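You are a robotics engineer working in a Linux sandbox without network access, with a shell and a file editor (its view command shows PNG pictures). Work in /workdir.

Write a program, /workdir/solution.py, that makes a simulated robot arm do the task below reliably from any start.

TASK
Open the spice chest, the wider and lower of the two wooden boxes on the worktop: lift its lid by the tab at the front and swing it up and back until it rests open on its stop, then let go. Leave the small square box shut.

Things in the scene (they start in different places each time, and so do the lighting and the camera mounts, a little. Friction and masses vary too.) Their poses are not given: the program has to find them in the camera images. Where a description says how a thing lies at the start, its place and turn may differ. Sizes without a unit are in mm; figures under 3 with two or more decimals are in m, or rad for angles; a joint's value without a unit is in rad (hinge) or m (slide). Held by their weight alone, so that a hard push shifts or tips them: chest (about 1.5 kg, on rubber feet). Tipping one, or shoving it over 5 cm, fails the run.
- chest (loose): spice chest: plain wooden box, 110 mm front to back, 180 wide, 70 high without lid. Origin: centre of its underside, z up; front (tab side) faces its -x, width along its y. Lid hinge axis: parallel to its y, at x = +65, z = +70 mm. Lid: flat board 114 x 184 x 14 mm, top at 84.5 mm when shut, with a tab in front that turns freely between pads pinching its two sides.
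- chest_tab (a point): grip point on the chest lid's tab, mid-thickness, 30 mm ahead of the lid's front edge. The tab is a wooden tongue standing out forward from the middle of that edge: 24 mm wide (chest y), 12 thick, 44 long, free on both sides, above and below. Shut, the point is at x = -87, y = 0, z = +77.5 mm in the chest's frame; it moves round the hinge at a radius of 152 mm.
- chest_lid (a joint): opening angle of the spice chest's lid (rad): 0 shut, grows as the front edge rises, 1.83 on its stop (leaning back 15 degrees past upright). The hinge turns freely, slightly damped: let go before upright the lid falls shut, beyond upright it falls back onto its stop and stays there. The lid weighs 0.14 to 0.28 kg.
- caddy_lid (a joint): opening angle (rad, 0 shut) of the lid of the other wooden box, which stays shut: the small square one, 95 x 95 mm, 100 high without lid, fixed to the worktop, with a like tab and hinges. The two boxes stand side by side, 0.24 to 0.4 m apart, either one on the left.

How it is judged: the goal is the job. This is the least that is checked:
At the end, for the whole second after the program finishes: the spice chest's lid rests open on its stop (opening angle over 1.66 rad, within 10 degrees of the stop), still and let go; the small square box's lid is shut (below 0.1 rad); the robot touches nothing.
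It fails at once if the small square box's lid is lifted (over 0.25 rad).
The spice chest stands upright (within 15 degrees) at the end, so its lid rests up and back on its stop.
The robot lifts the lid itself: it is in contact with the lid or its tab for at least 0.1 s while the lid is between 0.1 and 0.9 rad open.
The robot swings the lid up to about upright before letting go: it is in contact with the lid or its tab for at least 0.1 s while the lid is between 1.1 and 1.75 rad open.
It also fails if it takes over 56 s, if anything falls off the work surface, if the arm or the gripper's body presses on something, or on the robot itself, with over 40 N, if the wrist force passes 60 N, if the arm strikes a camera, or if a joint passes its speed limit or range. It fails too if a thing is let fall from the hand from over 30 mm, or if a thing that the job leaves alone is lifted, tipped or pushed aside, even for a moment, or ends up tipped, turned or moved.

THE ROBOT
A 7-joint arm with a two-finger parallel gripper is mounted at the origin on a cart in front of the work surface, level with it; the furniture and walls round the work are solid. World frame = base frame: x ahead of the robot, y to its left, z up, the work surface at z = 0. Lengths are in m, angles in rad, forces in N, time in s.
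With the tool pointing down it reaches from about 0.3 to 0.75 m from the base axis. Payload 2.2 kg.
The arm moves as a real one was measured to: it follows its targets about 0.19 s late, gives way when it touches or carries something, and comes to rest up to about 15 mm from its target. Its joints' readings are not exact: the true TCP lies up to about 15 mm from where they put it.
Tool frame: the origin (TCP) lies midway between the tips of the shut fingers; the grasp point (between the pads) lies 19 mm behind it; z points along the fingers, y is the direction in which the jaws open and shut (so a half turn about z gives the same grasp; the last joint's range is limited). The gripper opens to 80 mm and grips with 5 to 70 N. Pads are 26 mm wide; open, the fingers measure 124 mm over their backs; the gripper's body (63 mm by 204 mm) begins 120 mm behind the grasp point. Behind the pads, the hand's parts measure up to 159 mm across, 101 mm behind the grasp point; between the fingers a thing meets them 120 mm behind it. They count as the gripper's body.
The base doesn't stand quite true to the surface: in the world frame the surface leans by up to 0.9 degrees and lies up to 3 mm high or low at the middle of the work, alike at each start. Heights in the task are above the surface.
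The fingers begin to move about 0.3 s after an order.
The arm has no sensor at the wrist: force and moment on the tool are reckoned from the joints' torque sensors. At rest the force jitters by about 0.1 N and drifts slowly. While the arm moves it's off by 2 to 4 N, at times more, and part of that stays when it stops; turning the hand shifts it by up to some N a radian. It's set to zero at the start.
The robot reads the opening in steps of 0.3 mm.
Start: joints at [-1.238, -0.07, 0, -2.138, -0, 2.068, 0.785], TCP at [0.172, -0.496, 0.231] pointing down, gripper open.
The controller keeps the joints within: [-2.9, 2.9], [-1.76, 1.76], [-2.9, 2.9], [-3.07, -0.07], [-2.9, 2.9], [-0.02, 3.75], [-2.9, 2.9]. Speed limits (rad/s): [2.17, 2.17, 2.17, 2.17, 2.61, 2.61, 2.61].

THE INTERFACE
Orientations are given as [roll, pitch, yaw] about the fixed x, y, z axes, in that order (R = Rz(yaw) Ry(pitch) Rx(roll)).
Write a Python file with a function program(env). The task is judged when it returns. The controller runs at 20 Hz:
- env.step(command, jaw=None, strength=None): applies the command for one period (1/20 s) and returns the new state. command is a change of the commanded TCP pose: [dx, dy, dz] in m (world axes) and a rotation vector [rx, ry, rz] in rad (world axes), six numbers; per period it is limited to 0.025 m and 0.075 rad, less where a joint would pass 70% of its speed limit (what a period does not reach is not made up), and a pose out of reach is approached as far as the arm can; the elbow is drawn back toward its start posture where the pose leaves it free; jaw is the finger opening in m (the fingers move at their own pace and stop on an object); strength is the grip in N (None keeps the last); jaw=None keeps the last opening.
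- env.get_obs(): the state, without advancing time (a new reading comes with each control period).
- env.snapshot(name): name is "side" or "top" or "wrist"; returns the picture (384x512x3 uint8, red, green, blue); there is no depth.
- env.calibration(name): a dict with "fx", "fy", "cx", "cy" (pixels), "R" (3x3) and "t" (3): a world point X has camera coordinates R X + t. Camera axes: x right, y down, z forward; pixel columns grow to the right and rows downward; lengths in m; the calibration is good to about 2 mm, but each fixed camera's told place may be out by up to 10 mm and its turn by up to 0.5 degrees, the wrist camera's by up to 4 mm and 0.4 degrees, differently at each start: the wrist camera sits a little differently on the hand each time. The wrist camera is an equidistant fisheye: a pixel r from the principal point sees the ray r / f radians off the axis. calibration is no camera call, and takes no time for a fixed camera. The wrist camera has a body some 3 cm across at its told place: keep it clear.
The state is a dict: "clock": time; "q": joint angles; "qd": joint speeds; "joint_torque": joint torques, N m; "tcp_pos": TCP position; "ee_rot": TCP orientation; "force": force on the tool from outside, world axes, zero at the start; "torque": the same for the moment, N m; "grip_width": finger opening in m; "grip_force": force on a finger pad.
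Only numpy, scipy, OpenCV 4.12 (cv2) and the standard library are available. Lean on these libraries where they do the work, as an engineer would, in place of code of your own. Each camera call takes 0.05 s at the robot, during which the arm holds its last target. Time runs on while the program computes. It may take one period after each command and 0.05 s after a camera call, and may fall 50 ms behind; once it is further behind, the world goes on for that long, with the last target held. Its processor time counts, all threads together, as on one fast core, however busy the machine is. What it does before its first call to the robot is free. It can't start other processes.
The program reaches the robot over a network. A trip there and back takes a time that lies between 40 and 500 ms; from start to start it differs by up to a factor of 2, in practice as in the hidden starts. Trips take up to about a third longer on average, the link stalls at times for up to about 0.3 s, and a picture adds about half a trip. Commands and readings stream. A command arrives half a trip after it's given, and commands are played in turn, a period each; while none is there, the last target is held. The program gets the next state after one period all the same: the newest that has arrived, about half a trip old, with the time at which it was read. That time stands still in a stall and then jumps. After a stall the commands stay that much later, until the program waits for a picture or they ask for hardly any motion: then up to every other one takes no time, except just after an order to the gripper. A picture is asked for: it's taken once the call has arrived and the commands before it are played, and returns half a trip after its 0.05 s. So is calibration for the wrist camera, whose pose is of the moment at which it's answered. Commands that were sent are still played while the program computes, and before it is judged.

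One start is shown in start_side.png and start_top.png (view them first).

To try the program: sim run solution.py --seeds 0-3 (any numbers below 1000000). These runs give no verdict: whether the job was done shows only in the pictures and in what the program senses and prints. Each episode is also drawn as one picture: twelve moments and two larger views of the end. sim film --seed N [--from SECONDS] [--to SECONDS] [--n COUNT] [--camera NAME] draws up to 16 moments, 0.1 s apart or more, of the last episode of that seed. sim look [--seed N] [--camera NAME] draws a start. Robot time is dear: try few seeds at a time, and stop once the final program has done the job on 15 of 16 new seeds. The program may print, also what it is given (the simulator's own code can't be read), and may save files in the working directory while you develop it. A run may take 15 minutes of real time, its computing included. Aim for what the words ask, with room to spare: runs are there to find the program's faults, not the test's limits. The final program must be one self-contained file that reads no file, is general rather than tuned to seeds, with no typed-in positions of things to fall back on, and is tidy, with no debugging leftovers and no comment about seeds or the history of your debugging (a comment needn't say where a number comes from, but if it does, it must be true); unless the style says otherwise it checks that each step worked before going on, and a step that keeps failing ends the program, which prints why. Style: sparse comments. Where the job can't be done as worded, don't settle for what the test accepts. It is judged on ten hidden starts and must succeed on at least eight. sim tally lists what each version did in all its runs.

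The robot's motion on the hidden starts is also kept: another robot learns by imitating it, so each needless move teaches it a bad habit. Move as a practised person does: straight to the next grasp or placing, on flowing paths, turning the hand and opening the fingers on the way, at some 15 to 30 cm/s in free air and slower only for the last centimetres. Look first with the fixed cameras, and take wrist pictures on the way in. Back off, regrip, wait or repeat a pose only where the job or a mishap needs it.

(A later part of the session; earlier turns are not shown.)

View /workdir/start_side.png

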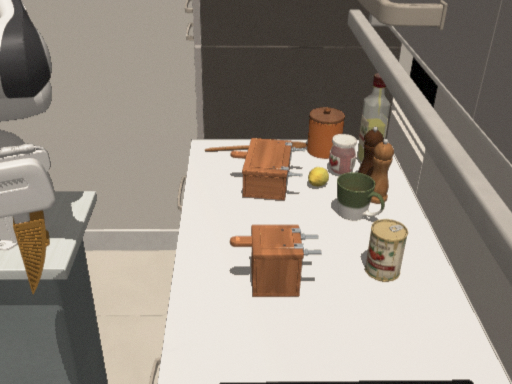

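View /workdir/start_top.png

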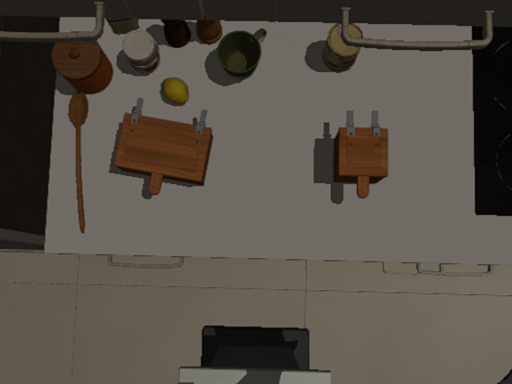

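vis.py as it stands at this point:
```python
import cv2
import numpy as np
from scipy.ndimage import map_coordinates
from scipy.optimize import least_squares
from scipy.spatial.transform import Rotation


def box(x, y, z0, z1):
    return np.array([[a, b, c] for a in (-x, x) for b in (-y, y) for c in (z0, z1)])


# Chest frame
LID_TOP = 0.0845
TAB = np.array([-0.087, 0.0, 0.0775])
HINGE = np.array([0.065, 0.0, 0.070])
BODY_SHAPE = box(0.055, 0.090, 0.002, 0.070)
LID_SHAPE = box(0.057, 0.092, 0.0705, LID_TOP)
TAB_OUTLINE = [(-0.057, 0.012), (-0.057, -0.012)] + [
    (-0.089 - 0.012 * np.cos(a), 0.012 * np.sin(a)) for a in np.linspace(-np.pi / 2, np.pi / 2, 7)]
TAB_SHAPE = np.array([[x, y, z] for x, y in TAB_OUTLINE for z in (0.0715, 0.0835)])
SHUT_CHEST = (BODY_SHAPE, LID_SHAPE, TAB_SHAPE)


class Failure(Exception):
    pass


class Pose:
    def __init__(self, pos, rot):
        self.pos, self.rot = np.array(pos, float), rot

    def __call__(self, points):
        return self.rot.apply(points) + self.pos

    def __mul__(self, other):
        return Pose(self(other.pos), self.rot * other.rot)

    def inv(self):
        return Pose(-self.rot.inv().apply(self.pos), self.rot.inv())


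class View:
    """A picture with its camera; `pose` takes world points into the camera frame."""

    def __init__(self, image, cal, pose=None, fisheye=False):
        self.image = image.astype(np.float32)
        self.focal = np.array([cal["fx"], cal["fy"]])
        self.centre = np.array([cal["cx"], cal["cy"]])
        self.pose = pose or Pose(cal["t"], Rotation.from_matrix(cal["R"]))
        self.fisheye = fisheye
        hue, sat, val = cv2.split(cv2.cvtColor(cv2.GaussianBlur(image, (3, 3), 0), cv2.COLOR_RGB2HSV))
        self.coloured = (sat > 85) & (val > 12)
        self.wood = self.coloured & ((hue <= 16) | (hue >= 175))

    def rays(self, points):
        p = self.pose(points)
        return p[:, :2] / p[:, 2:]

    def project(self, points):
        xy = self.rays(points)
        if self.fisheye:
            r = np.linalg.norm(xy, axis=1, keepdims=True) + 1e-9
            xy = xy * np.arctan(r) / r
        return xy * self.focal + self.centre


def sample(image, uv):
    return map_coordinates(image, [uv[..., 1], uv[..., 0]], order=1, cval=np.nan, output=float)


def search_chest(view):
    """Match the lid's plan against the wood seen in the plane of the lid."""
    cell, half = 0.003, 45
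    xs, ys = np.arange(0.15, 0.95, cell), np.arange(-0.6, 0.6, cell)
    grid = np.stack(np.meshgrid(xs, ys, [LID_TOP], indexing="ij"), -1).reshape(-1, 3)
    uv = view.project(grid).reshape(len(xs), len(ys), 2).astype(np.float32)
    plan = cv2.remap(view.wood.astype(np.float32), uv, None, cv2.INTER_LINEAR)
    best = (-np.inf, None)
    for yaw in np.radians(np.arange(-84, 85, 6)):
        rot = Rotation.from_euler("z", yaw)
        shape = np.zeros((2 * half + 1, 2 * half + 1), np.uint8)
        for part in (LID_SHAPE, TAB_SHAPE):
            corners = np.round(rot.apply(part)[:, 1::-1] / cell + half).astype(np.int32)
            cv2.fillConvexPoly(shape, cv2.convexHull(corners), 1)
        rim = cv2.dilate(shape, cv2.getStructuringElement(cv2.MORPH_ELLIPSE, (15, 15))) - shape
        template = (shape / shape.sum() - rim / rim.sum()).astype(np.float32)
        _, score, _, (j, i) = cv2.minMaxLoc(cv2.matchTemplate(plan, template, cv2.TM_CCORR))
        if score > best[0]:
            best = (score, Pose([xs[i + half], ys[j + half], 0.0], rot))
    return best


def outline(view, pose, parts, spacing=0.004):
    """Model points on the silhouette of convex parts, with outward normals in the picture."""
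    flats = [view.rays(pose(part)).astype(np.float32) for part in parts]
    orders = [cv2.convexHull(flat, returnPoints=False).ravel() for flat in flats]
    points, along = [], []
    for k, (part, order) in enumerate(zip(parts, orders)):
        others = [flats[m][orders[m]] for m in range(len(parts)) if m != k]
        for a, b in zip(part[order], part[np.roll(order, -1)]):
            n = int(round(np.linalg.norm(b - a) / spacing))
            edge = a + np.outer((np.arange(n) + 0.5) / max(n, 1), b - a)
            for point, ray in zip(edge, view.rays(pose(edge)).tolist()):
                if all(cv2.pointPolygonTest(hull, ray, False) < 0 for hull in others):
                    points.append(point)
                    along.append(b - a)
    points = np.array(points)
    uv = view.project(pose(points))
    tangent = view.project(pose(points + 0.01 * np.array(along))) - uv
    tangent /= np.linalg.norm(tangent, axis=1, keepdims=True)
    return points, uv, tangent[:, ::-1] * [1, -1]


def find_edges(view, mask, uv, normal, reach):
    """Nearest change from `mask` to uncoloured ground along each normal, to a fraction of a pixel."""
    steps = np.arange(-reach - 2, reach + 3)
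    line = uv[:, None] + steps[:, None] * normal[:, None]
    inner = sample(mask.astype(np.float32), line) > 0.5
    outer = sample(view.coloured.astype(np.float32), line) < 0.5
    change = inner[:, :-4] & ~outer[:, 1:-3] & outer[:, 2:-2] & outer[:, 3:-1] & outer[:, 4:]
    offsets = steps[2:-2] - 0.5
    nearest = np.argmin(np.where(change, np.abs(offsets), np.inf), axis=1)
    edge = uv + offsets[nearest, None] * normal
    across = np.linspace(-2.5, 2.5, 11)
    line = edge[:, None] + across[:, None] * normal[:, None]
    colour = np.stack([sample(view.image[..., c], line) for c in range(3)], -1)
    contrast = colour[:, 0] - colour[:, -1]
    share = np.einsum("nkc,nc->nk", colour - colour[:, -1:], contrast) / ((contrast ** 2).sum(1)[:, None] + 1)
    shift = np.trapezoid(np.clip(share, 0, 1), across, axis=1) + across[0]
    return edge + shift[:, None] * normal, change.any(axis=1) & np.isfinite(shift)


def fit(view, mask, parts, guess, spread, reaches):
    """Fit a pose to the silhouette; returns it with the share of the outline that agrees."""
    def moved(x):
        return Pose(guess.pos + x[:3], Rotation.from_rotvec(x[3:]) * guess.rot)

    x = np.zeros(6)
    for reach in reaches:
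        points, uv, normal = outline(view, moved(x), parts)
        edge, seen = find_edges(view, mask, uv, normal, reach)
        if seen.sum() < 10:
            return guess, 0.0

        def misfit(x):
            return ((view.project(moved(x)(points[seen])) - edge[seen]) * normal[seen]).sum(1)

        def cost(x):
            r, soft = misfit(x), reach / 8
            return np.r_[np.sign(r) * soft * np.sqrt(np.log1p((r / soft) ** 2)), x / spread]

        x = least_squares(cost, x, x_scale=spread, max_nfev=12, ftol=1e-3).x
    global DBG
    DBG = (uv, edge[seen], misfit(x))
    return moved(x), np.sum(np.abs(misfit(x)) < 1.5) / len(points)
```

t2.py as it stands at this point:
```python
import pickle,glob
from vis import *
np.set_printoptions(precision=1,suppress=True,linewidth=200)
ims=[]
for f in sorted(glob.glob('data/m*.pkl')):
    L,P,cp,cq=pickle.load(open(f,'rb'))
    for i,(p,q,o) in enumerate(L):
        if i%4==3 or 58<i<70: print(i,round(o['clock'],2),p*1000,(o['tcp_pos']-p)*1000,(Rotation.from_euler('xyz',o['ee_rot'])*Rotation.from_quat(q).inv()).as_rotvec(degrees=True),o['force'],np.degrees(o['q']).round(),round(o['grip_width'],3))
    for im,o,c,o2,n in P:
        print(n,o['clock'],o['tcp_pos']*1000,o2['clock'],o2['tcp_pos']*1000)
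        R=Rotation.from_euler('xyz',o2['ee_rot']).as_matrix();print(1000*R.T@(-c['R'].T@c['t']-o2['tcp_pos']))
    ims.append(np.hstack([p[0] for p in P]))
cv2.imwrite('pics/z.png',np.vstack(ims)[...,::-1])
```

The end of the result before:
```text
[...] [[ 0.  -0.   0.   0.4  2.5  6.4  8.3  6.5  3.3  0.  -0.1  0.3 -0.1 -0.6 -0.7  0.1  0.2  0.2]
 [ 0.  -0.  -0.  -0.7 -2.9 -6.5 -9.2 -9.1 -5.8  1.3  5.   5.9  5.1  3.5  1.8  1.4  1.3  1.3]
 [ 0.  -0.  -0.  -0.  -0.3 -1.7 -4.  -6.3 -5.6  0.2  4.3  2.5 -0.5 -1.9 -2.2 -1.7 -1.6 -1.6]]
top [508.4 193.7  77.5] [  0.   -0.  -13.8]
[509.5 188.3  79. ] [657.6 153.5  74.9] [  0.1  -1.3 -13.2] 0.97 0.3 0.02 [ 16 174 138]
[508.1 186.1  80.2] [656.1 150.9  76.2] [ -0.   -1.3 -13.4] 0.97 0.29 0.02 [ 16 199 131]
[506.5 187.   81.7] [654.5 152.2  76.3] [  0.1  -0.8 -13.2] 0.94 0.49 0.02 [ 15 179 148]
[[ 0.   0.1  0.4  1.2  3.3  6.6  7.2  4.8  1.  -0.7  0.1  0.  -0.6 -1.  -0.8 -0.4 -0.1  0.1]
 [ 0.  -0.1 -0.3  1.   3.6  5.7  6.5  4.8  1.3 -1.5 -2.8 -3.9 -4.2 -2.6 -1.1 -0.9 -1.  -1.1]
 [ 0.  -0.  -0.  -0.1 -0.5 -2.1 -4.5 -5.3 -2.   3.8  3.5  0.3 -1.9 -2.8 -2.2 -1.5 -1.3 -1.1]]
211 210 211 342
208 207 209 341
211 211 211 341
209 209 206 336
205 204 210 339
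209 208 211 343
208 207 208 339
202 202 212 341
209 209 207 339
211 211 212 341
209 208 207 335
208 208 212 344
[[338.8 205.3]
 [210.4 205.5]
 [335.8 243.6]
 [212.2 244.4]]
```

```bash
cd /workdir; python3 - <<'E'
s=open('vis.py').read()
s=s.replace('''    global DBG
    DBG = (uv, edge[seen], misfit(x))
''','')
s=s.replace("((hue <= 16) | (hue >= 175))","((hue <= 21) | (hue >= 175))")
s='"""Open the spice chest: pinch the sides of its tab and carry it round the hinge."""\n'+s
s+='''

PERIOD = 0.05
PINCH_DEPTH = 0.015
CLEAR_JAW = 0.056
TAB_WIDTH = 0.024
GRIP = 12.0
STOP_ANGLE = 1.83
RELEASE_ANGLE = 1.75
LOOK_DISTANCE = 0.085
ATTEMPTS = 3


def progress(length, speed, ramp):
    """Share of a path covered after each period: a cruise between smooth ramps."""
    cruise = np.ones(max(int(np.ceil(length / speed / PERIOD)), 1))
    rate = np.convolve(cruise, np.hanning(int(ramp / PERIOD) + 2)[1:-1])
    return np.cumsum(rate) / rate.sum()


class Arm:
    def __init__(self, env):
        self.env = env
        self.state = env.get_obs()
        self.command = self.hand
        self.sag = np.zeros(3)

    @property
    def hand(self):
        return Pose(self.state["tcp_pos"], Rotation.from_euler("xyz", self.state["ee_rot"]))

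    def send(self, pose, jaw=None):
        turn = (pose.rot * self.command.rot.inv()).as_rotvec()
        self.state = self.env.step(np.r_[pose.pos - self.command.pos, turn], jaw=jaw, strength=GRIP)
        self.command = pose

    def hold(self, seconds, jaw=None, until=lambda: False):
        for _ in range(round(seconds / PERIOD)):
            self.send(self.command, jaw)
            if until():
                return True
        return False

    def move(self, goal, speed, ramp, via=None, jaw=None):
        start, end = self.command, goal.pos - self.sag
        via = (start.pos + end) / 2 if via is None else via - self.sag
        turn = (goal.rot * start.rot.inv()).as_rotvec()
        length = max(np.linalg.norm(end - start.pos), 0.25 * np.linalg.norm(turn))
        for s in progress(length, speed, ramp):
            pos = (1 - s) ** 2 * start.pos + 2 * s * (1 - s) * via + s ** 2 * end
            self.send(Pose(pos, Rotation.from_rotvec(s * turn) * start.rot), jaw)

    def look(self):
        image = self.env.snapshot("wrist")
        self.state = self.env.get_obs()
        self.sag = self.hand.pos - self.command.pos
        return View(image, self.cal, self.mount * self.hand.inv(), fisheye=True)


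def lid_pose(angle):
    rot = Rotation.from_euler("y", angle)
    return Pose(HINGE - rot.apply(HINGE), rot)


def hand_pose(chest, lean, angle=0.0, back=0.0):
    rot = Rotation.from_euler("xy", [np.pi, -lean])
    return chest * Pose(lid_pose(angle)(TAB) + rot.apply([0, 0, PINCH_DEPTH - back]), rot)


def program(env):
    arm = Arm(env)
    arm.cal = env.calibration("wrist")
    arm.mount = Pose(arm.cal["t"], Rotation.from_matrix(arm.cal["R"])) * arm.hand
    view = View(env.snapshot("top"), env.calibration("top"))
    score, chest = search_chest(view)
    chest, a = fit(view, view.wood, SHUT_CHEST, chest, np.array([.02, .02, 1e-4, 1e-4, 1e-4, .2]), (6, 3))
    lean = np.interp(chest(lid_pose(STOP_ANGLE)(TAB))[0], [0.58, 0.70], [0.15, 0.5])
    arm.move(hand_pose(chest, lean, back=LOOK_DISTANCE), 0.3, 0.7, jaw=CLEAR_JAW)
    arm.hold(0.15)
    view = arm.look()
    chest, a = fit(view, view.coloured, SHUT_CHEST, chest, np.array([.02, .02, .01, .01, .01, .05]), (40, 12, 4))
    print(chest.pos, chest.rot.as_euler("xyz", degrees=True), a, lean, arm.sag)
    arm.move(hand_pose(chest, lean), 0.16, 0.5)
    arm.hold(0.15)
    arm.hold(2.0, jaw=0.0, until=lambda: arm.state["grip_force"] > GRIP / 2)
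    print(arm.state["grip_width"], arm.hand.pos - hand_pose(chest, lean).pos)
    for s in progress(RELEASE_ANGLE * 0.152, 0.13, 0.6):
        p = hand_pose(chest, lean, s * RELEASE_ANGLE)
        arm.send(Pose(p.pos - arm.sag, p.rot))
    arm.hold(2.0, jaw=CLEAR_JAW, until=lambda: arm.state["grip_width"] > 0.03)
    arm.move(hand_pose(chest, lean, RELEASE_ANGLE, 0.08), 0.2, 0.4)
    arm.hold(0.2)
    arm.look()
    env.note = chest
'''
open('solution.py','w').write(s)
E
cat > mkdev.sh <<'E'
cat solution.py > dev.py
cat >> dev.py <<'F'

import pickle,time
_program=program
class Spy:
    def __init__(s,e): s.e=e;s.L=[];s.P=[];s.C={}
    def step(s,c,jaw=None,strength=None):
        o=s.e.step(c,jaw=jaw,strength=strength);s.L.append((np.array(c),jaw,o));return o
    def get_obs(s): return s.e.get_obs()
    def snapshot(s,n):
        im=s.e.snapshot(n);s.P.append((n,im,s.e.get_obs(),len(s.L)));return im
    def calibration(s,n):
        s.C[n]=s.e.calibration(n);return s.C[n]
def program(env):
    s=Spy(env);o0=env.get_obs()
    s.snapshot('side');s.calibration('side')
    try: _program(s)
    finally:
        s.snapshot('side')
        pickle.dump((o0,s.L,s.P,s.C),open('data/r%d.pkl'%time.time_ns(),'wb'))
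F
E
sh mkdev.sh; sim run dev.py --seeds 1-2
cat > t4.py <<'E'
import pickle,glob,sys
from solution import *
np.set_printoptions(precision=1,suppress=True,linewidth=200)
ims=[]
for f in sorted(glob.glob('data/r*.pkl'))[-int(sys.argv[1]):]:
    o0,L,P,C=pickle.load(open(f,'rb'))
    cmd=o0['tcp_pos']+np.cumsum([l[0][:3] for l in L],0)
    n0=[p[3] for p in P if p[0]=='wrist'][0]
    if len(sys.argv)>2:
      for i in range(n0,len(L),2):
        o=L[i][2];print(i,round(o['clock'],2),cmd[i]*1000,o['tcp_pos']*1000,o['force']-L[n0][2]['force'],round(o['grip_width']*1000,1),round(o['grip_force'],1),L[i][1])
    ims.append(np.hstack([p[1] for p in P if p[0]!='top'][-4:]))
cv2.imwrite('pics/z.png',np.vstack(ims)[...,::-1])
E
python3 t4.py 2 v
```

View /workdir/pics/z.png

```text
seed 1: ran (12.12 s, 0.07 s of it while the program computed)
  peaks (forces smoothed over 0.04 s; joint_speed as a share of its limit): {'wrist_N': 6.34, 'joint_speed': 0.29}
  printed:
    [ 0.53680086 -0.08497127 -0.00078093] [-0.77868232 -0.57669081 27.50031797] 0.9607843137254902 0.27890897218405175 [-0.00505692 -0.00051271 -0.00102831]
    0.021924 [8.32600407e-05 9.68224831e-04 1.74571122e-04]
seed 2: ran (12.57 s, 0.07 s of it while the program computed)
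  peaks (forces smoothed over 0.04 s; joint_speed as a share of its limit): {'wrist_N': 9.26, 'joint_speed': 0.7}
  printed:
    [0.59221375 0.17475733 0.00209536] [  0.32147366  -0.90941287 -12.84722057] 0.9609756097560975 0.5 [-0.00512846 -0.00468232 -0.00215732]
    0.022968 [0.00026186 0.0001771  0.00039867]
seed 1 drawn, picture: /workdir/pics/film_16_1.png
seed 2 drawn, picture: /workdir/pics/film_16_2.png
2 run
47 3.73 [ 430.5 -112.6  144.7] [ 425.4 -113.5  143.8] [0. 0. 0.] 56.1 0.0 None
49 3.83 [ 431.3 -112.8  143.1] [ 425.3 -113.8  143.9] [-0.3  0.8 -0.8] 56.1 0.0 None
51 3.92 [ 433.8 -113.5  137.4] [ 425.4 -113.7  143.9] [-0.2  0.6  0.1] 56.1 0.0 None
53 4.02 [ 438.4 -114.7  127.1] [ 425.4 -113.6  143.9] [-0.7  0.6  0. ] 56.1 0.0 None
55 4.12 [ 444.3 -116.2  113.9] [ 425.8 -113.5  144. ] [-0.2  0.3 -0.2] 56.1 0.0 None
57 4.22 [ 450.5 -117.8  100.2] [ 426.9 -113.7  143.4] [-0.8 -0.4  0.6] 56.1 0.0 None
59 4.33 [ 456.6 -119.4   86.6] [ 429.3 -114.5  140.5] [-2.4  0.   2.1] 56.1 0.0 None
61 4.42 [ 462.  -120.9   74.5] [ 433.3 -115.2  133.6] [-1.1 -2.1  2.6] 56.1 0.0 None
63 4.53 [ 465.6 -121.8   66.4] [ 437.5 -115.6  122.4] [-0.6  0.1  1.2] 56.1 0.0 None
65 4.62 [ 467.1 -122.2   63. ] [ 441.  -116.   109.7] [-1.2 -1.1  1.6] 56.1 0.0 None
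67 4.72 [ 467.4 -122.3   62.5] [ 446.  -116.6   94.6] [-1.  -0.4  1.3] 56.1 0.0 None
69 4.83 [ 467.4 -122.3   62.5] [ 450.9 -117.5   81.7] [-0.8 -0.   2.3] 56.1 0.0 None
71 4.91 [ 467.4 -122.3   62.5] [ 454.4 -118.4   72.8] [-1.1 -1.2  0.6] 56.1 0.0 0.0
73 5.0 [ 467.4 -122.3   62.5] [ 457.3 -119.4   65.8] [-1.4 -0.9  1.4] 56.1 0.0 0.0
75 5.12 [ 467.4 -122.3   62.5] [ 459.7 -120.4   61.3] [0.1 0.3 2.4] 56.1 0.0 0.0
77 5.22 [ 467.4 -122.3   62.5] [ 460.9 -121.    60.8] [-0.3  0.7  2. ] 56.1 0.0 0.0
79 5.32 [ 467.4 -122.3   62.5] [ 461.6 -121.3   61.2] [-0.8  0.7  1.9] 56.1 0.0 0.0
81 5.42 [ 467.4 -122.3   62.5] [ 462.  -121.3   61.5] [-1.1 -0.3  1.9] 55.3 0.0 0.0
83 5.52 [ 467.4 -122.3   62.5] [ 462.  -121.3   61.5] [-1.2 -0.5  1.8] 48.3 0.0 0.0
85 5.62 [ 467.4 -122.3   62.5] [ 462.  -121.2   61.5] [-1.5 -0.4  1.9] 37.8 0.0 0.0
87 5.72 [ 467.4 -122.3   62.5] [ 462.  -121.2   61.5] [-1.5 -0.4  1.8] 28.7 0.0 0.0
89 5.83 [ 467.4 -122.3   62.5] [ 462.4 -121.8   61.6] [-1.8 -1.3  0.3] 21.9 12.0 0.0
91 5.9 [ 467.4 -122.2   62.9] [ 462.4 -121.8   61.5] [-1.6 -0.7  1. ] 21.9 12.0 None
93 6.02 [ 467.5 -122.2   65.5] [ 462.4 -121.8   61.5] [-1.8 -0.6  1. ] 21.9 12.0 None
95 6.12 [ 467.9 -121.8   72. ] [ 462.4 -121.8   61.5] [-1.8 -0.6  1.1] 21.9 12.0 None
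97 6.21 [ 469.1 -121.1   82.3] [ 462.4 -121.8   61.5] [-1.8 -0.6  1.1] 21.9 12.0 None
99 6.33 [ 471.4 -119.7   94.6] [ 462.4 -121.8   61.6] [-2.3 -0.3  0.8] 21.9 12.0 None
101 6.4 [ 474.7 -117.8  107. ] [ 462.5 -121.9   61.6] [-3.5 -0.3  0.7] 21.9 12.0 None
103 6.53 [ 478.9 -115.4  119. ] [ 462.7 -121.9   62.3] [-3.9 -0.8 -0.5] 21.9 12.0 None
105 6.62 [ 484.  -112.6  130.6] [ 463.  -121.8   66.1] [-4.6 -1.8 -0.7] 21.9 12.0 None
107 6.72 [ 489.9 -109.3  141.7] [ 463.7 -121.5   74.2] [-5.2 -2.9 -2.4] 22.2 12.0 None
109 6.83 [ 496.7 -105.6  152.1] [ 466.4 -120.6   85.8] [-7.  -2.3 -1.7] 22.2 12.0 None
111 6.92 [ 504.3 -101.5  161.9] [ 470.9 -118.8   99.5] [-4.7 -2.2 -0.8] 22.2 12.0 None
113 7.03 [512.5 -97.1 170.9] [ 475.6 -116.7  113.4] [-5.7 -2.2 -0.3] 22.2 12.0 None
115 7.12 [521.5 -92.3 179. ] [ 480.9 -114.3  125.7] [-6.3 -2.1  0.8] 22.2 12.0 None
117 7.22 [531.  -87.3 186.3] [ 487.7 -111.   138.4] [-5.2 -2.2  0.7] 22.2 12.0 None
119 7.33 [541.  -82.  192.6] [ 496.2 -106.9  151.1] [-5.8 -2.7  1.3] 22.2 12.0 None
121 7.42 [551.5 -76.4 197.9] [ 505.1 -102.6  161.9] [-5.3 -3.2  1. ] 22.4 12.0 None
123 7.53 [562.3 -70.7 202.2] [515.1 -97.5 172.4] [-1.  -3.5 -2.7] 22.4 12.0 None
125 7.61 [573.5 -64.9 205.4] [524.  -93.1 179.9] [-0.4 -2.9 -3.5] 22.4 12.0 None
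127 7.72 [584.8 -58.9 207.5] [534.9 -87.8 187.4] [-0.7 -3.8 -1.6] 22.4 12.0 None
129 7.82 [596.3 -52.9 208.6] [544.6 -83.  192.8] [-1.4 -4.3 -1.9] 22.4 12.0 None
131 7.92 [607.8 -47.  208.5] [555.6 -77.6 197.7] [-1.5 -4.6 -1.9] 22.4 12.0 None
133 8.02 [618.2 -41.6 207.5] [565.3 -72.8 201. ] [-0.6 -4.4 -1.9] 22.4 12.0 None
135 8.12 [625.7 -37.7 206.2] [577.1 -66.9 203.9] [-0.5 -4.2 -1.5] 22.4 12.0 None
137 8.22 [629.5 -35.7 205.3] [588.3 -61.3 205.5] [-1.1 -3.6 -1.2] 22.4 12.0 None
139 8.32 [630.6 -35.1 205.1] [599.4 -55.7 206. ] [-0.6 -4.1 -0.1] 22.4 12.0 None
141 8.41 [630.7 -35.1 205.1] [608.3 -51.2 205.6] [-1.  -3.3 -0.7] 22.4 12.0 0.056
143 8.5 [630.7 -35.1 205.1] [616.8 -47.  204.7] [-1.1 -3.9  0.6] 22.4 12.0 0.056
145 8.62 [630.7 -35.1 205.1] [624.8 -43.  203.1] [-1.5 -2.6  1.8] 22.4 12.0 0.056
147 8.72 [630.7 -35.1 205.1] [627.8 -41.5 202.4] [-1.5 -3.1  0.6] 22.4 12.0 0.056
149 8.81 [630.7 -35.1 205.1] [629.  -40.9 202.1] [-1.5 -2.7  1.2] 22.4 12.0 0.056
151 8.93 [630.7 -35.1 205.1] [629.2 -40.8 202.1] [-1.5 -2.9  0.9] 23.2 5.4 0.056
153 9.03 [630.7 -35.1 205.1] [629.4 -39.2 202.4] [-1.  -2.8  0.2] 31.1 0.0 0.056
155 9.11 [630.3 -35.3 206.4] [629.9 -36.9 202.8] [-1.6 -2.8  1. ] 38.9 0.0 None
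157 9.22 [628.3 -36.2 214. ] [630.2 -34.7 203.1] [-0.3 -1.1  1.3] 50.6 0.0 None
159 9.31 [624.1 -38.1 229.3] [630.3 -34.1 203.1] [-0.9 -0.5  0.6] 55.1 0.0 None
161 9.43 [619.  -40.5 248.2] [630.3 -34.2 203.1] [-1.  -1.   0.4] 55.9 0.0 None
163 9.53 [614.2 -42.7 266. ] [630.3 -34.4 203.9] [-0.9 -0.4  0.3] 56.1 0.0 None
165 9.62 [611.1 -44.2 277.6] [630.6 -35.1 207.4] [ 0.1 -0.9 -0.4] 56.1 0.0 None
167 9.72 [610.  -44.7 281.5] [629.9 -36.4 217.2] [ 0.1 -0.9 -1.1] 56.1 0.0 None
169 9.82 [610.  -44.7 281.7] [627.9 -38.1 232.2] [ 0.4 -0.2 -1.2] 56.1 0.0 None
171 9.93 [610.  -44.7 281.7] [624.2 -40.2 253.5] [ 0.  -1.2  0.1] 56.1 0.0 None
67 4.44 [475.9 201.7 138.8] [470.5 197.4 136.3] [0. 0. 0.] 56.1 0.0 None
69 4.55 [476.8 201.6 137.3] [470.2 198.  135.6] [-0.5 -0.3  0.4] 56.1 0.0 None
71 4.65 [480.  201.3 131.9] [470.1 198.2 135.4] [-0.2 -0.6  0.1] 56.1 0.0 None
73 4.75 [485.8 200.6 122.1] [470.2 198.2 135.5] [-0.1 -0.4 -0.4] 56.1 0.0 None
75 4.85 [493.3 199.8 109.6] [470.9 198.  135.3] [-0.5 -0.4 -0.7] 56.1 0.0 None
77 4.94 [501.  199.   96.6] [473.  197.  133.9] [-1.6 -0.9  0.3] 56.1 0.0 None
79 5.04 [508.5 198.1  84.1] [477.1 195.3 127.7] [-2.5 -0.5  0.8] 56.1 0.0 None
81 5.15 [514.3 197.5  74.3] [483.5 193.  115.1] [-1.5  0.   0.1] 56.1 0.0 None
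83 5.23 [517.5 197.2  69. ] [489.3 191.1 103.5] [-2.2  0.3 -0.4] 56.1 0.0 None
85 5.35 [518.4 197.1  67.4] [498.5 188.9  87.8] [-3.   0.2 -0. ] 56.1 0.0 None
87 5.43 [518.5 197.1  67.3] [504.4 188.2  78.3] [-1.7 -0.2 -1. ] 56.1 0.0 None
89 5.55 [518.5 197.1  67.3] [510.4 187.8  69.6] [-1.3 -0.7 -0.7] 56.1 0.0 None
91 5.63 [518.5 197.1  67.3] [512.9 187.9  66.9] [-1.4 -0.6 -0.9] 56.1 0.0 0.0
93 5.74 [518.5 197.1  67.3] [514.2 189.1  66. ] [-1.2 -1.3 -0.5] 56.1 0.0 0.0
95 5.84 [518.5 197.1  67.3] [514.1 191.   65.9] [-1.6 -1.2 -0.7] 56.1 0.0 0.0
97 5.95 [518.5 197.1  67.3] [513.9 192.3  65.8] [-1.4 -0.3 -1.1] 56.1 0.0 0.0
99 6.05 [518.5 197.1  67.3] [513.8 192.5  65.8] [-1.5 -0.4 -1. ] 54.8 0.0 0.0
101 6.14 [518.5 197.1  67.3] [513.8 192.6  65.7] [-1.1 -0.4 -1. ] 47.5 0.0 0.0
103 6.25 [518.5 197.1  67.3] [513.7 192.7  65.7] [-0.5 -0.7 -1.1] 37.1 0.0 0.0
105 6.35 [518.5 197.1  67.3] [513.6 192.8  65.6] [-0.4 -1.3 -1.2] 26.9 0.0 0.0
107 6.45 [518.5 197.1  67.4] [513.6 192.2  65.5] [-4.2 -0.8  1.5] 22.2 12.0 None
109 6.54 [518.5 197.   68.6] [513.6 192.3  65.4] [-4.  -1.9  1.8] 22.2 12.0 None
111 6.65 [518.7 197.   73. ] [513.6 192.3  65.4] [-4.  -1.8  2. ] 22.2 12.0 None
113 6.74 [519.6 196.7  81.6] [513.5 192.3  65.4] [-3.7 -1.9  2.2] 22.2 12.0 None
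115 6.85 [521.4 196.2  93.2] [513.6 192.2  65.4] [-4.2 -1.2  2. ] 22.2 12.0 None
117 6.94 [524.5 195.5 105.7] [513.9 192.3  66. ] [-5.9 -0.3 -2.8] 22.2 12.0 None
119 7.04 [528.6 194.5 118. ] [514.1 192.   69.2] [-6.   0.6 -4.2] 22.2 12.0 None
121 7.15 [533.7 193.2 129.8] [514.9 191.5  77.8] [-4.5  0.2 -4.4] 22.2 12.0 None
123 7.24 [539.8 191.8 141.2] [516.6 190.8  88.1] [-4.6  0.2 -5.2] 22.2 12.0 None
125 7.34 [546.8 190.1 152. ] [519.6 189.6 100.5] [-4.7  0.3 -4.8] 22.4 12.0 None
127 7.43 [554.7 188.2 162.2] [523.3 188.3 111.7] [-3.9 -0.9 -3.7] 22.4 12.1 None
129 7.55 [563.4 186.2 171.6] [529.1 186.4 125.1] [-6.4 -1.4 -3.1] 22.4 12.0 None
131 7.64 [572.9 184.  180.2] [534.2 184.8 134.9] [-6.  -1.2 -3.3] 22.4 12.0 None
133 7.74 [583.  181.6 188. ] [540.5 182.8 144.7] [-6.6 -1.6 -1.3] 22.4 12.0 None
135 7.84 [593.8 179.2 194.8] [547.7 180.7 153.8] [-8.8 -2.3 -0.8] 22.7 12.0 None
137 7.95 [605.1 176.5 200.7] [556.2 178.1 163.5] [-8.  -3.6 -0.8] 22.7 12.0 None
139 8.04 [616.8 173.8 205.6] [564.7 175.5 171.6] [-6.5 -1.1 -0.6] 22.7 12.0 None
141 8.15 [628.9 171.1 209.4] [576.6 172.2 180.5] [-8.7 -3.9  2.1] 22.7 12.0 None
143 8.24 [641.3 168.2 212.2] [587.7 169.1 186.8] [-9.1 -2.9  2.9] 22.7 12.0 None
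145 8.34 [653.8 165.4 213.8] [601.5 165.3 193.2] [-8.4 -3.3  3.3] 22.7 12.0 None
147 8.44 [666.5 162.5 214.4] [616.4 161.2 200.4] [-1.9 -2.  -2.9] 22.7 12.0 None
149 8.55 [678.7 159.7 213.9] [627.5 158.4 203.6] [-4.8 -3.3 -3.6] 22.7 12.0 None
151 8.64 [688.8 157.4 212.7] [635.8 156.2 205.4] [-3.6 -3.1 -4.1] 22.7 12.0 None
153 8.75 [695.  156.  211.6] [645.9 153.4 207. ] [-3.6 -3.3 -5.2] 22.7 12.0 None
155 8.84 [697.5 155.4 211.1] [655.4 150.9 207.7] [-3.9 -1.9 -3.3] 22.7 12.0 None
157 8.95 [697.9 155.3 211. ] [666.8 147.8 207.7] [-4.6 -2.1 -4. ] 22.7 12.0 None
159 9.03 [697.9 155.3 211. ] [674.4 145.8 207.2] [-4.9 -2.3 -4. ] 22.7 12.0 0.056
161 9.13 [697.9 155.3 211. ] [681.2 144.  206.3] [-4.6 -4.4 -2.6] 22.7 12.1 0.056
163 9.23 [697.9 155.3 211. ] [685.2 143.6 205.7] [-3.8 -3.8 -1.6] 22.7 12.1 0.056
165 9.35 [697.9 155.3 211. ] [688.1 144.7 205.3] [-3.9 -3.3  0.1] 22.7 12.2 0.056
167 9.44 [697.9 155.3 211. ] [689.6 144.5 205.1] [-3.7 -4.  -1.2] 23.2 7.7 0.056
169 9.54 [697.9 155.3 211. ] [691.6 146.5 206. ] [-2.6 -1.7 -1.8] 30.3 0.0 0.056
171 9.62 [697.2 155.5 212.2] [692.8 150.  207.5] [-1.6 -0.6 -1.1] 37.6 0.0 None
173 9.73 [693.4 156.3 219.1] [693.8 153.7 208.8] [-1.1 -0.9 -2. ] 49.1 0.0 None
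175 9.84 [685.7 158.  233. ] [694.1 154.7 209. ] [-1.9 -0.9 -1.9] 55.3 0.0 None
177 9.94 [676.2 160.  250.1] [694.4 154.4 208.8] [-1.8 -1.1 -2.9] 55.9 0.0 None
179 10.05 [667.3 162.  266.3] [694.3 153.5 209.2] [-0.9 -0.3 -2.5] 56.1 0.0 None
181 10.14 [661.4 163.3 276.8] [693.3 152.3 212.5] [-0.6 -0.2 -4.2] 56.1 0.0 None
183 10.24 [659.5 163.7 280.3] [690.8 152.5 222.2] [-0.8 -1.5 -5. ] 56.1 0.0 None
185 10.34 [659.3 163.7 280.6] [686.6 154.8 238.4] [-0.9  0.5 -3.4] 56.1 0.0 None
187 10.44 [659.3 163.7 280.6] [680.5 159.6 257.8] [ 0.6  0.1 -2.7] 56.1 0.0 None
```

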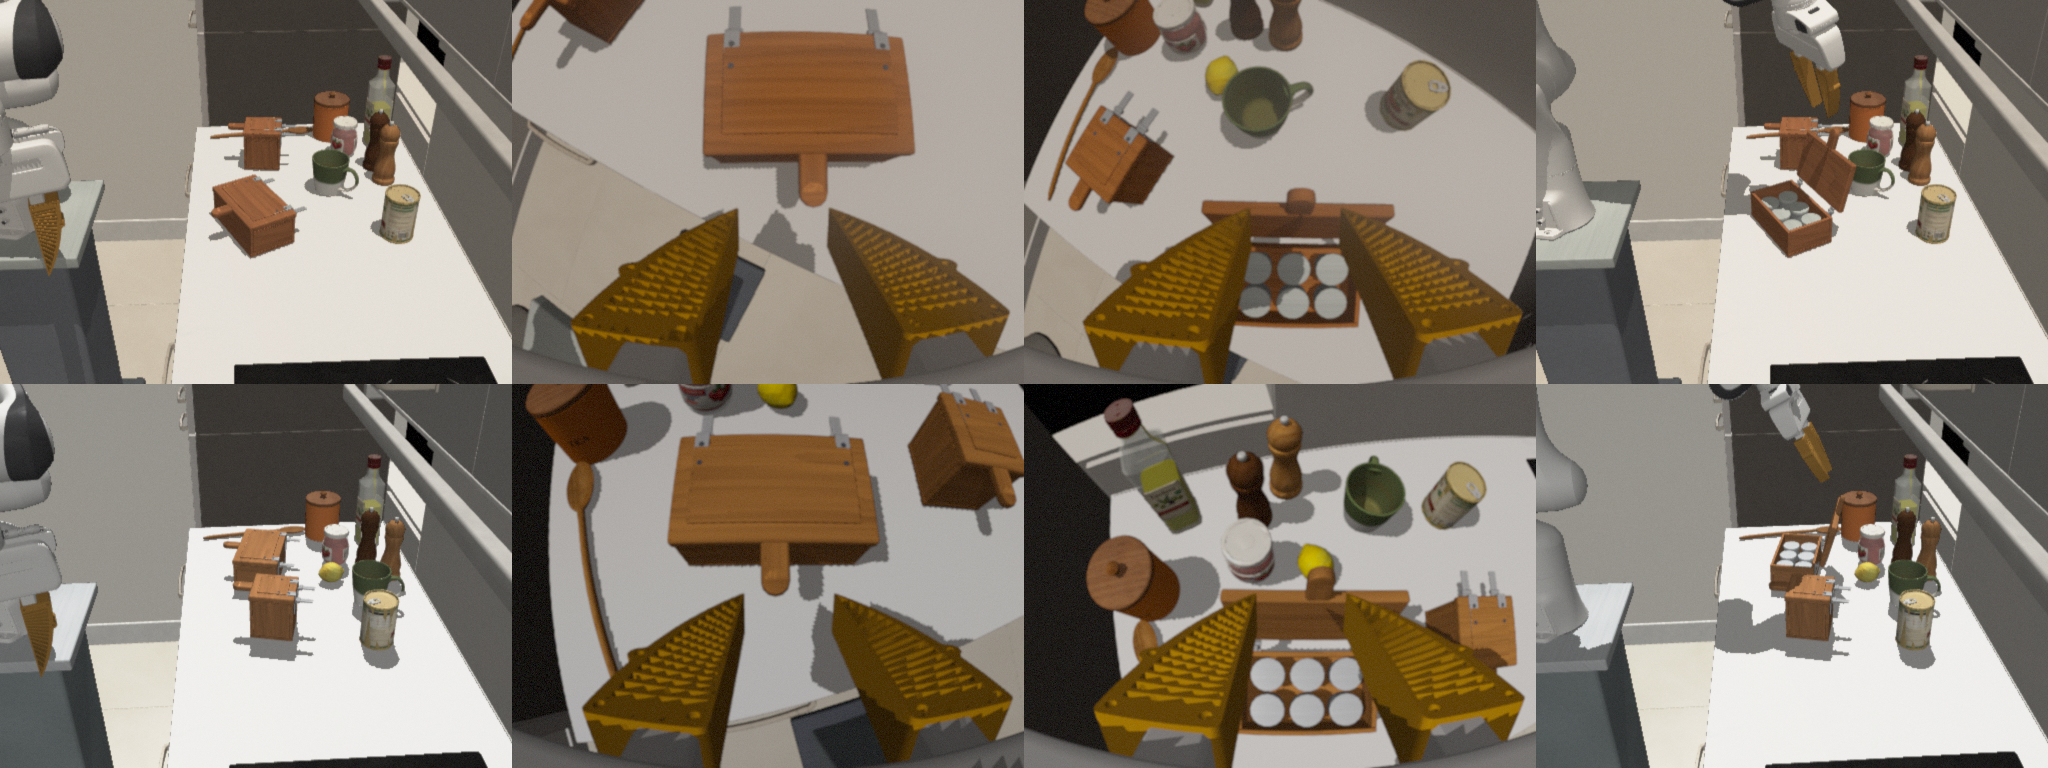

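```bash
cd /workdir; cat > kin.py <<'E'
import numpy as np
DH=[(0,.333,0),(0,0,-1),(0,.316,1),(.0825,0,1),(-.0825,.384,-1),(0,0,1),(.088,0,1)]
def fk(q,L=.3168):
    T=np.eye(4);Z=[];O=[]
    for (a,d,al),t in zip(DH,q):
        ca,sa=np.cos(al*np.pi/2),np.sin(al*np.pi/2);c,s=np.cos(t),np.sin(t)
        T=T@np.array([[c,-s,0,a],[s*ca,c*ca,-sa,-d*sa],[s*sa,c*sa,ca,d*ca],[0,0,0,1]]);Z.append(T[:3,2]);O.append(T[:3,3])
    p=T[:3,3]+L*T[:3,2];Z=np.array(Z)
    return p,np.r_[np.cross(Z,p-np.array(O)).T,Z.T],O
E
cat > t5.py <<'E'
import pickle,glob,sys
from solution import *
from kin import *
np.set_printoptions(precision=2,suppress=True,linewidth=200)
for f in sorted(glob.glob('data/r*.pkl')):
    o0,L,P,C=pickle.load(open(f,'rb'))
    print(fk(o0['q'])[0]*1000,o0['tcp_pos']*1000)
    for l in L[::6]: print(round(l[2]['clock'],1),np.degrees(l[2]['q']).round(),l[2]['qd'])
    s=[p for p in P if p[0]=='side']
# per-joint lag in free air
for f in sorted(glob.glob('data/m*.pkl')):
    L,P,cp,cq=pickle.load(open(f,'rb'))
    A=[];B=[]
    for i in list(range(10,62))+list(range(84,110))+list(range(120,len(L))):
        o=L[i][2];p,J,_=fk(o['q']);k=i-5
        e=np.r_[L[k][0]-o['tcp_pos'],.3*(Rotation.from_quat(L[k][1])*Rotation.from_euler('xyz',o['ee_rot']).inv()).as_rotvec()]
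        J[3:]*=.3
        A.append(np.c_[J*o['qd'],J*np.tanh(o['qd']/.03),J]);B.append(e)
    A=np.vstack(A);B=np.concatenate(B);x=np.linalg.lstsq(np.r_[A,1e-2*np.eye(21)],np.r_[B,np.zeros(21)],rcond=None)[0]
    print(x[:7],x[7:14]*1000,x[14:]*1000,(A@x-B).std()*1000)
E
python3 t5.py
```

View /workdir/pics/film_16_2.png

```text
[ 171.64 -496.4   226.54] [ 171.64 -496.4   231.04]
1.0 [ -71.   -4.    0. -122.    0.  118.   45.] [-0. -0. -0.  0.  0. -0.  0.]
1.3 [ -71.   -4.    0. -122.    0.  118.   45.] [ 0.  0. -0. -0. -0.  0. -0.]
1.6 [ -71.   -4.    0. -123.    0.  118.   44.] [ 0.06 -0.02  0.06 -0.1   0.    0.   -0.23]
1.9 [ -68.   -7.    2. -129.    1.  121.   36.] [ 0.27 -0.34  0.11 -0.52  0.2   0.26 -0.65]
2.2 [ -62.  -14.    4. -138.    5.  126.   25.] [ 0.44 -0.4   0.08 -0.57  0.26  0.28 -0.72]
2.5 [ -53.  -20.    5. -147.   10.  131.   12.] [ 0.54 -0.23  0.05 -0.4   0.28  0.28 -0.69]
2.8 [ -44.  -22.    6. -152.   15.  135.    1.] [ 0.61 -0.04  0.05 -0.23  0.28  0.3  -0.66]
3.1 [ -33.  -22.    6. -155.   20.  141.  -10.] [ 0.59  0.08  0.03 -0.07  0.24  0.27 -0.59]
3.8 [ -25.  -19.    6. -155.   22.  145.  -18.] [ 0.01 -0.   -0.02 -0.    0.    0.   -0.01]
4.1 [ -25.  -19.    5. -155.   22.  145.  -18.] [ 0.03  0.   -0.03 -0.   -0.    0.01  0.  ]
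4.4 [ -23.  -17.    4. -155.   22.  147.  -19.] [ 0.13  0.24 -0.07 -0.    0.11  0.3  -0.12]
4.7 [ -21.  -10.    3. -155.   27.  154.  -23.] [ 0.16  0.51 -0.07  0.09  0.33  0.42 -0.32]
5.0 [ -19.   -3.    3. -153.   31.  159.  -27.] [ 0.04  0.31 -0.01  0.14  0.14  0.13 -0.14]
5.3 [ -19.   -0.    2. -151.   32.  160.  -28.] [ 0.01  0.01 -0.01  0.02  0.    0.   -0.  ]
5.6 [ -19.   -0.    2. -151.   32.  160.  -28.] [ 0.01  0.   -0.01 -0.    0.    0.    0.  ]
5.9 [ -18.   -0.    2. -151.   32.  160.  -28.] [ 0.01 -0.   -0.01  0.    0.   -0.   -0.01]
6.2 [ -18.   -0.    2. -151.   32.  160.  -28.] [ 0.01 -0.   -0.01  0.    0.    0.    0.  ]
6.5 [ -18.   -0.    2. -151.   32.  160.  -28.] [ 0.01 -0.01 -0.01  0.   -0.   -0.    0.  ]
6.8 [ -18.   -3.    1. -151.   28.  157.  -25.] [ 0.   -0.26 -0.03  0.07 -0.33 -0.31  0.33]
7.1 [ -18.   -7.    1. -148.   24.  151.  -20.] [-0.   -0.19  0.04  0.19 -0.21 -0.33  0.3 ]
7.4 [ -18.   -9.    2. -144.   21.  146.  -15.] [ 0.05 -0.02  0.06  0.27 -0.14 -0.21  0.28]
7.7 [ -16.   -8.    3. -140.   19.  144.  -10.] [ 0.08  0.12  0.05  0.3  -0.12 -0.11  0.26]
8.0 [ -15.   -5.    4. -134.   17.  142.   -6.] [ 0.09  0.21  0.05  0.33 -0.11 -0.08  0.23]
8.3 [ -14.   -1.    5. -128.   15.  141.   -2.] [ 0.1   0.28  0.03  0.34 -0.1  -0.03  0.21]
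8.6 [ -12.    3.    5. -123.   14.  141.    1.] [ 0.06  0.18 -0.    0.19 -0.03 -0.01  0.07]
8.9 [ -12.    5.    5. -122.   14.  141.    1.] [-0.    0.01 -0.    0.01 -0.   -0.01 -0.  ]
9.2 [ -11.    5.    5. -122.   14.  140.    1.] [ 0.03  0.    0.    0.01 -0.    0.    0.02]
9.5 [ -11.    5.    5. -122.   14.  140.    1.] [ 0.   -0.   -0.01  0.02  0.   -0.03  0.  ]
9.8 [ -11.    3.    4. -120.   14.  137.    1.] [-0.   -0.24 -0.08  0.16 -0.   -0.41 -0.  ]
[ 171.65 -496.4   226.54] [ 171.65 -496.4   231.04]
0.8 [ -71.   -4.    0. -122.   -0.  118.   45.] [-0.  0.  0.  0.  0.  0.  0.]
1.1 [ -71.   -4.    0. -122.    0.  118.   45.] [-0. -0.  0. -0. -0.  0.  0.]
1.4 [ -71.   -4.    1. -123.    0.  119.   45.] [ 0.08 -0.13  0.08 -0.25  0.    0.09 -0.  ]
1.7 [ -68.  -11.    3. -133.    1.  122.   45.] [ 0.29 -0.62  0.18 -0.75  0.17  0.28 -0.01]
2.0 [ -61.  -23.    6. -146.    5.  127.   45.] [ 0.4  -0.68  0.18 -0.72  0.24  0.23  0.  ]
2.3 [ -53.  -34.   10. -157.   10.  131.   45.] [ 0.54 -0.57  0.25 -0.55  0.29  0.19  0.1 ]
2.6 [ -43.  -42.   15. -165.   15.  134.   49.] [ 0.62 -0.39  0.42 -0.36  0.34  0.22  0.3 ]
2.9 [ -33.  -46.   23. -169.   20.  138.   54.] [ 0.57 -0.1   0.5  -0.15  0.3   0.31  0.37]
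3.2 [ -25.  -46.   33. -170.   25.  145.   61.] [0.37 0.14 0.63 0.   0.17 0.46 0.41]
3.5 [ -22.  -41.   45. -168.   26.  153.   68.] [-0.02  0.43  0.74  0.29  0.    0.45  0.4 ]
3.8 [ -27.  -33.   60. -161.   22.  160.   76.] [-0.59  0.42  0.9   0.44 -0.57  0.32  0.59]
4.1 [ -37.  -28.   71. -155.   13.  163.   84.] [-0.3   0.2   0.28  0.2  -0.35  0.06  0.25]
4.7 [ -38.  -25.   72. -154.    8.  164.   88.] [-0.    0.01 -0.01 -0.   -0.08  0.01  0.05]
5.0 [ -40.  -24.   74. -154.    4.  165.   91.] [-0.53  0.12  0.44  0.02 -0.4   0.25  0.29]
5.3 [ -60.  -22.   91. -152.   -2.  172.   95.] [-1.51  0.04  1.34  0.15 -0.2   0.44  0.13]
5.6 [ -79.  -22.  108. -150.   -4.  177.   96.] [-0.49 -0.    0.42  0.09 -0.04  0.1  -0.  ]
5.9 [ -81.  -22.  110. -149.   -4.  177.   96.] [-0.   -0.    0.02  0.01 -0.02  0.    0.03]
6.2 [ -81.  -22.  110. -149.   -5.  177.   96.] [-0.   -0.   -0.    0.   -0.02  0.    0.02]
6.5 [ -81.  -22.  110. -149.   -5.  177.   97.] [ 0.   -0.   -0.   -0.   -0.01 -0.    0.01]
6.8 [ -81.  -22.  110. -149.   -5.  177.   97.] [-0.    0.   -0.    0.   -0.01  0.    0.01]
7.1 [ -79.  -22.  107. -149.   -6.  176.   97.] [ 0.51  0.06 -0.53 -0.   -0.07 -0.2  -0.  ]
7.4 [ -67.  -20.   95. -148.   -8.  171.   97.] [ 0.58  0.14 -0.71  0.12 -0.1  -0.33 -0.03]
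7.7 [ -60.  -17.   85. -145.   -9.  166.   95.] [ 0.22  0.13 -0.36  0.22 -0.08 -0.29 -0.12]
8.0 [ -60.  -15.   82. -141.  -11.  161.   94.] [-0.17  0.13  0.    0.29 -0.19 -0.23 -0.04]
8.3 [ -70.  -13.   89. -135.  -13.  158.   93.] [-1.04  0.1   0.86  0.4  -0.   -0.13 -0.22]
8.6 [ -88.  -12.  104. -129.   -8.  157.   85.] [-0.87 -0.07  0.74  0.29  0.65 -0.09 -0.66]
8.9 [-100.  -17.  114. -123.    4.  155.   74.] [-0.53 -0.34  0.4   0.34  0.59 -0.07 -0.5 ]
9.2 [-105.  -22.  117. -119.   11.  154.   69.] [-0.04 -0.21  0.    0.13  0.27 -0.02 -0.19]
9.5 [-105.  -24.  117. -118.   15.  154.   66.] [ 0.02 -0.08 -0.02  0.07  0.21  0.   -0.13]
9.8 [-103.  -25.  116. -117.   18.  154.   64.] [ 0.08 -0.07 -0.08  0.01  0.15 -0.   -0.1 ]
10.1 [-102.  -26.  115. -117.   19.  154.   63.] [ 0.21 -0.03 -0.24  0.    0.01 -0.1  -0.01]
10.4 [ -91.  -26.  104. -117.   19.  149.   63.] [ 0.92  0.02 -0.91 -0.   -0.02 -0.35  0.  ]
[0.16 0.22 0.09 0.23 0.17 0.15 0.23] [ 3.96  6.1   5.03  1.12  4.93 22.23  0.56] [ 14.34  -9.92 -14.69  -6.37  17.56   1.59  -9.71] 3.298261173062811
[0.1  0.2  0.08 0.18 0.09 0.07 0.09] [ 3.02 -1.9   5.24  2.3  17.48 16.48 15.41] [ 5.52 -4.39 -5.17 -2.98 -4.16  9.42  9.34] 3.08821017401278
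```

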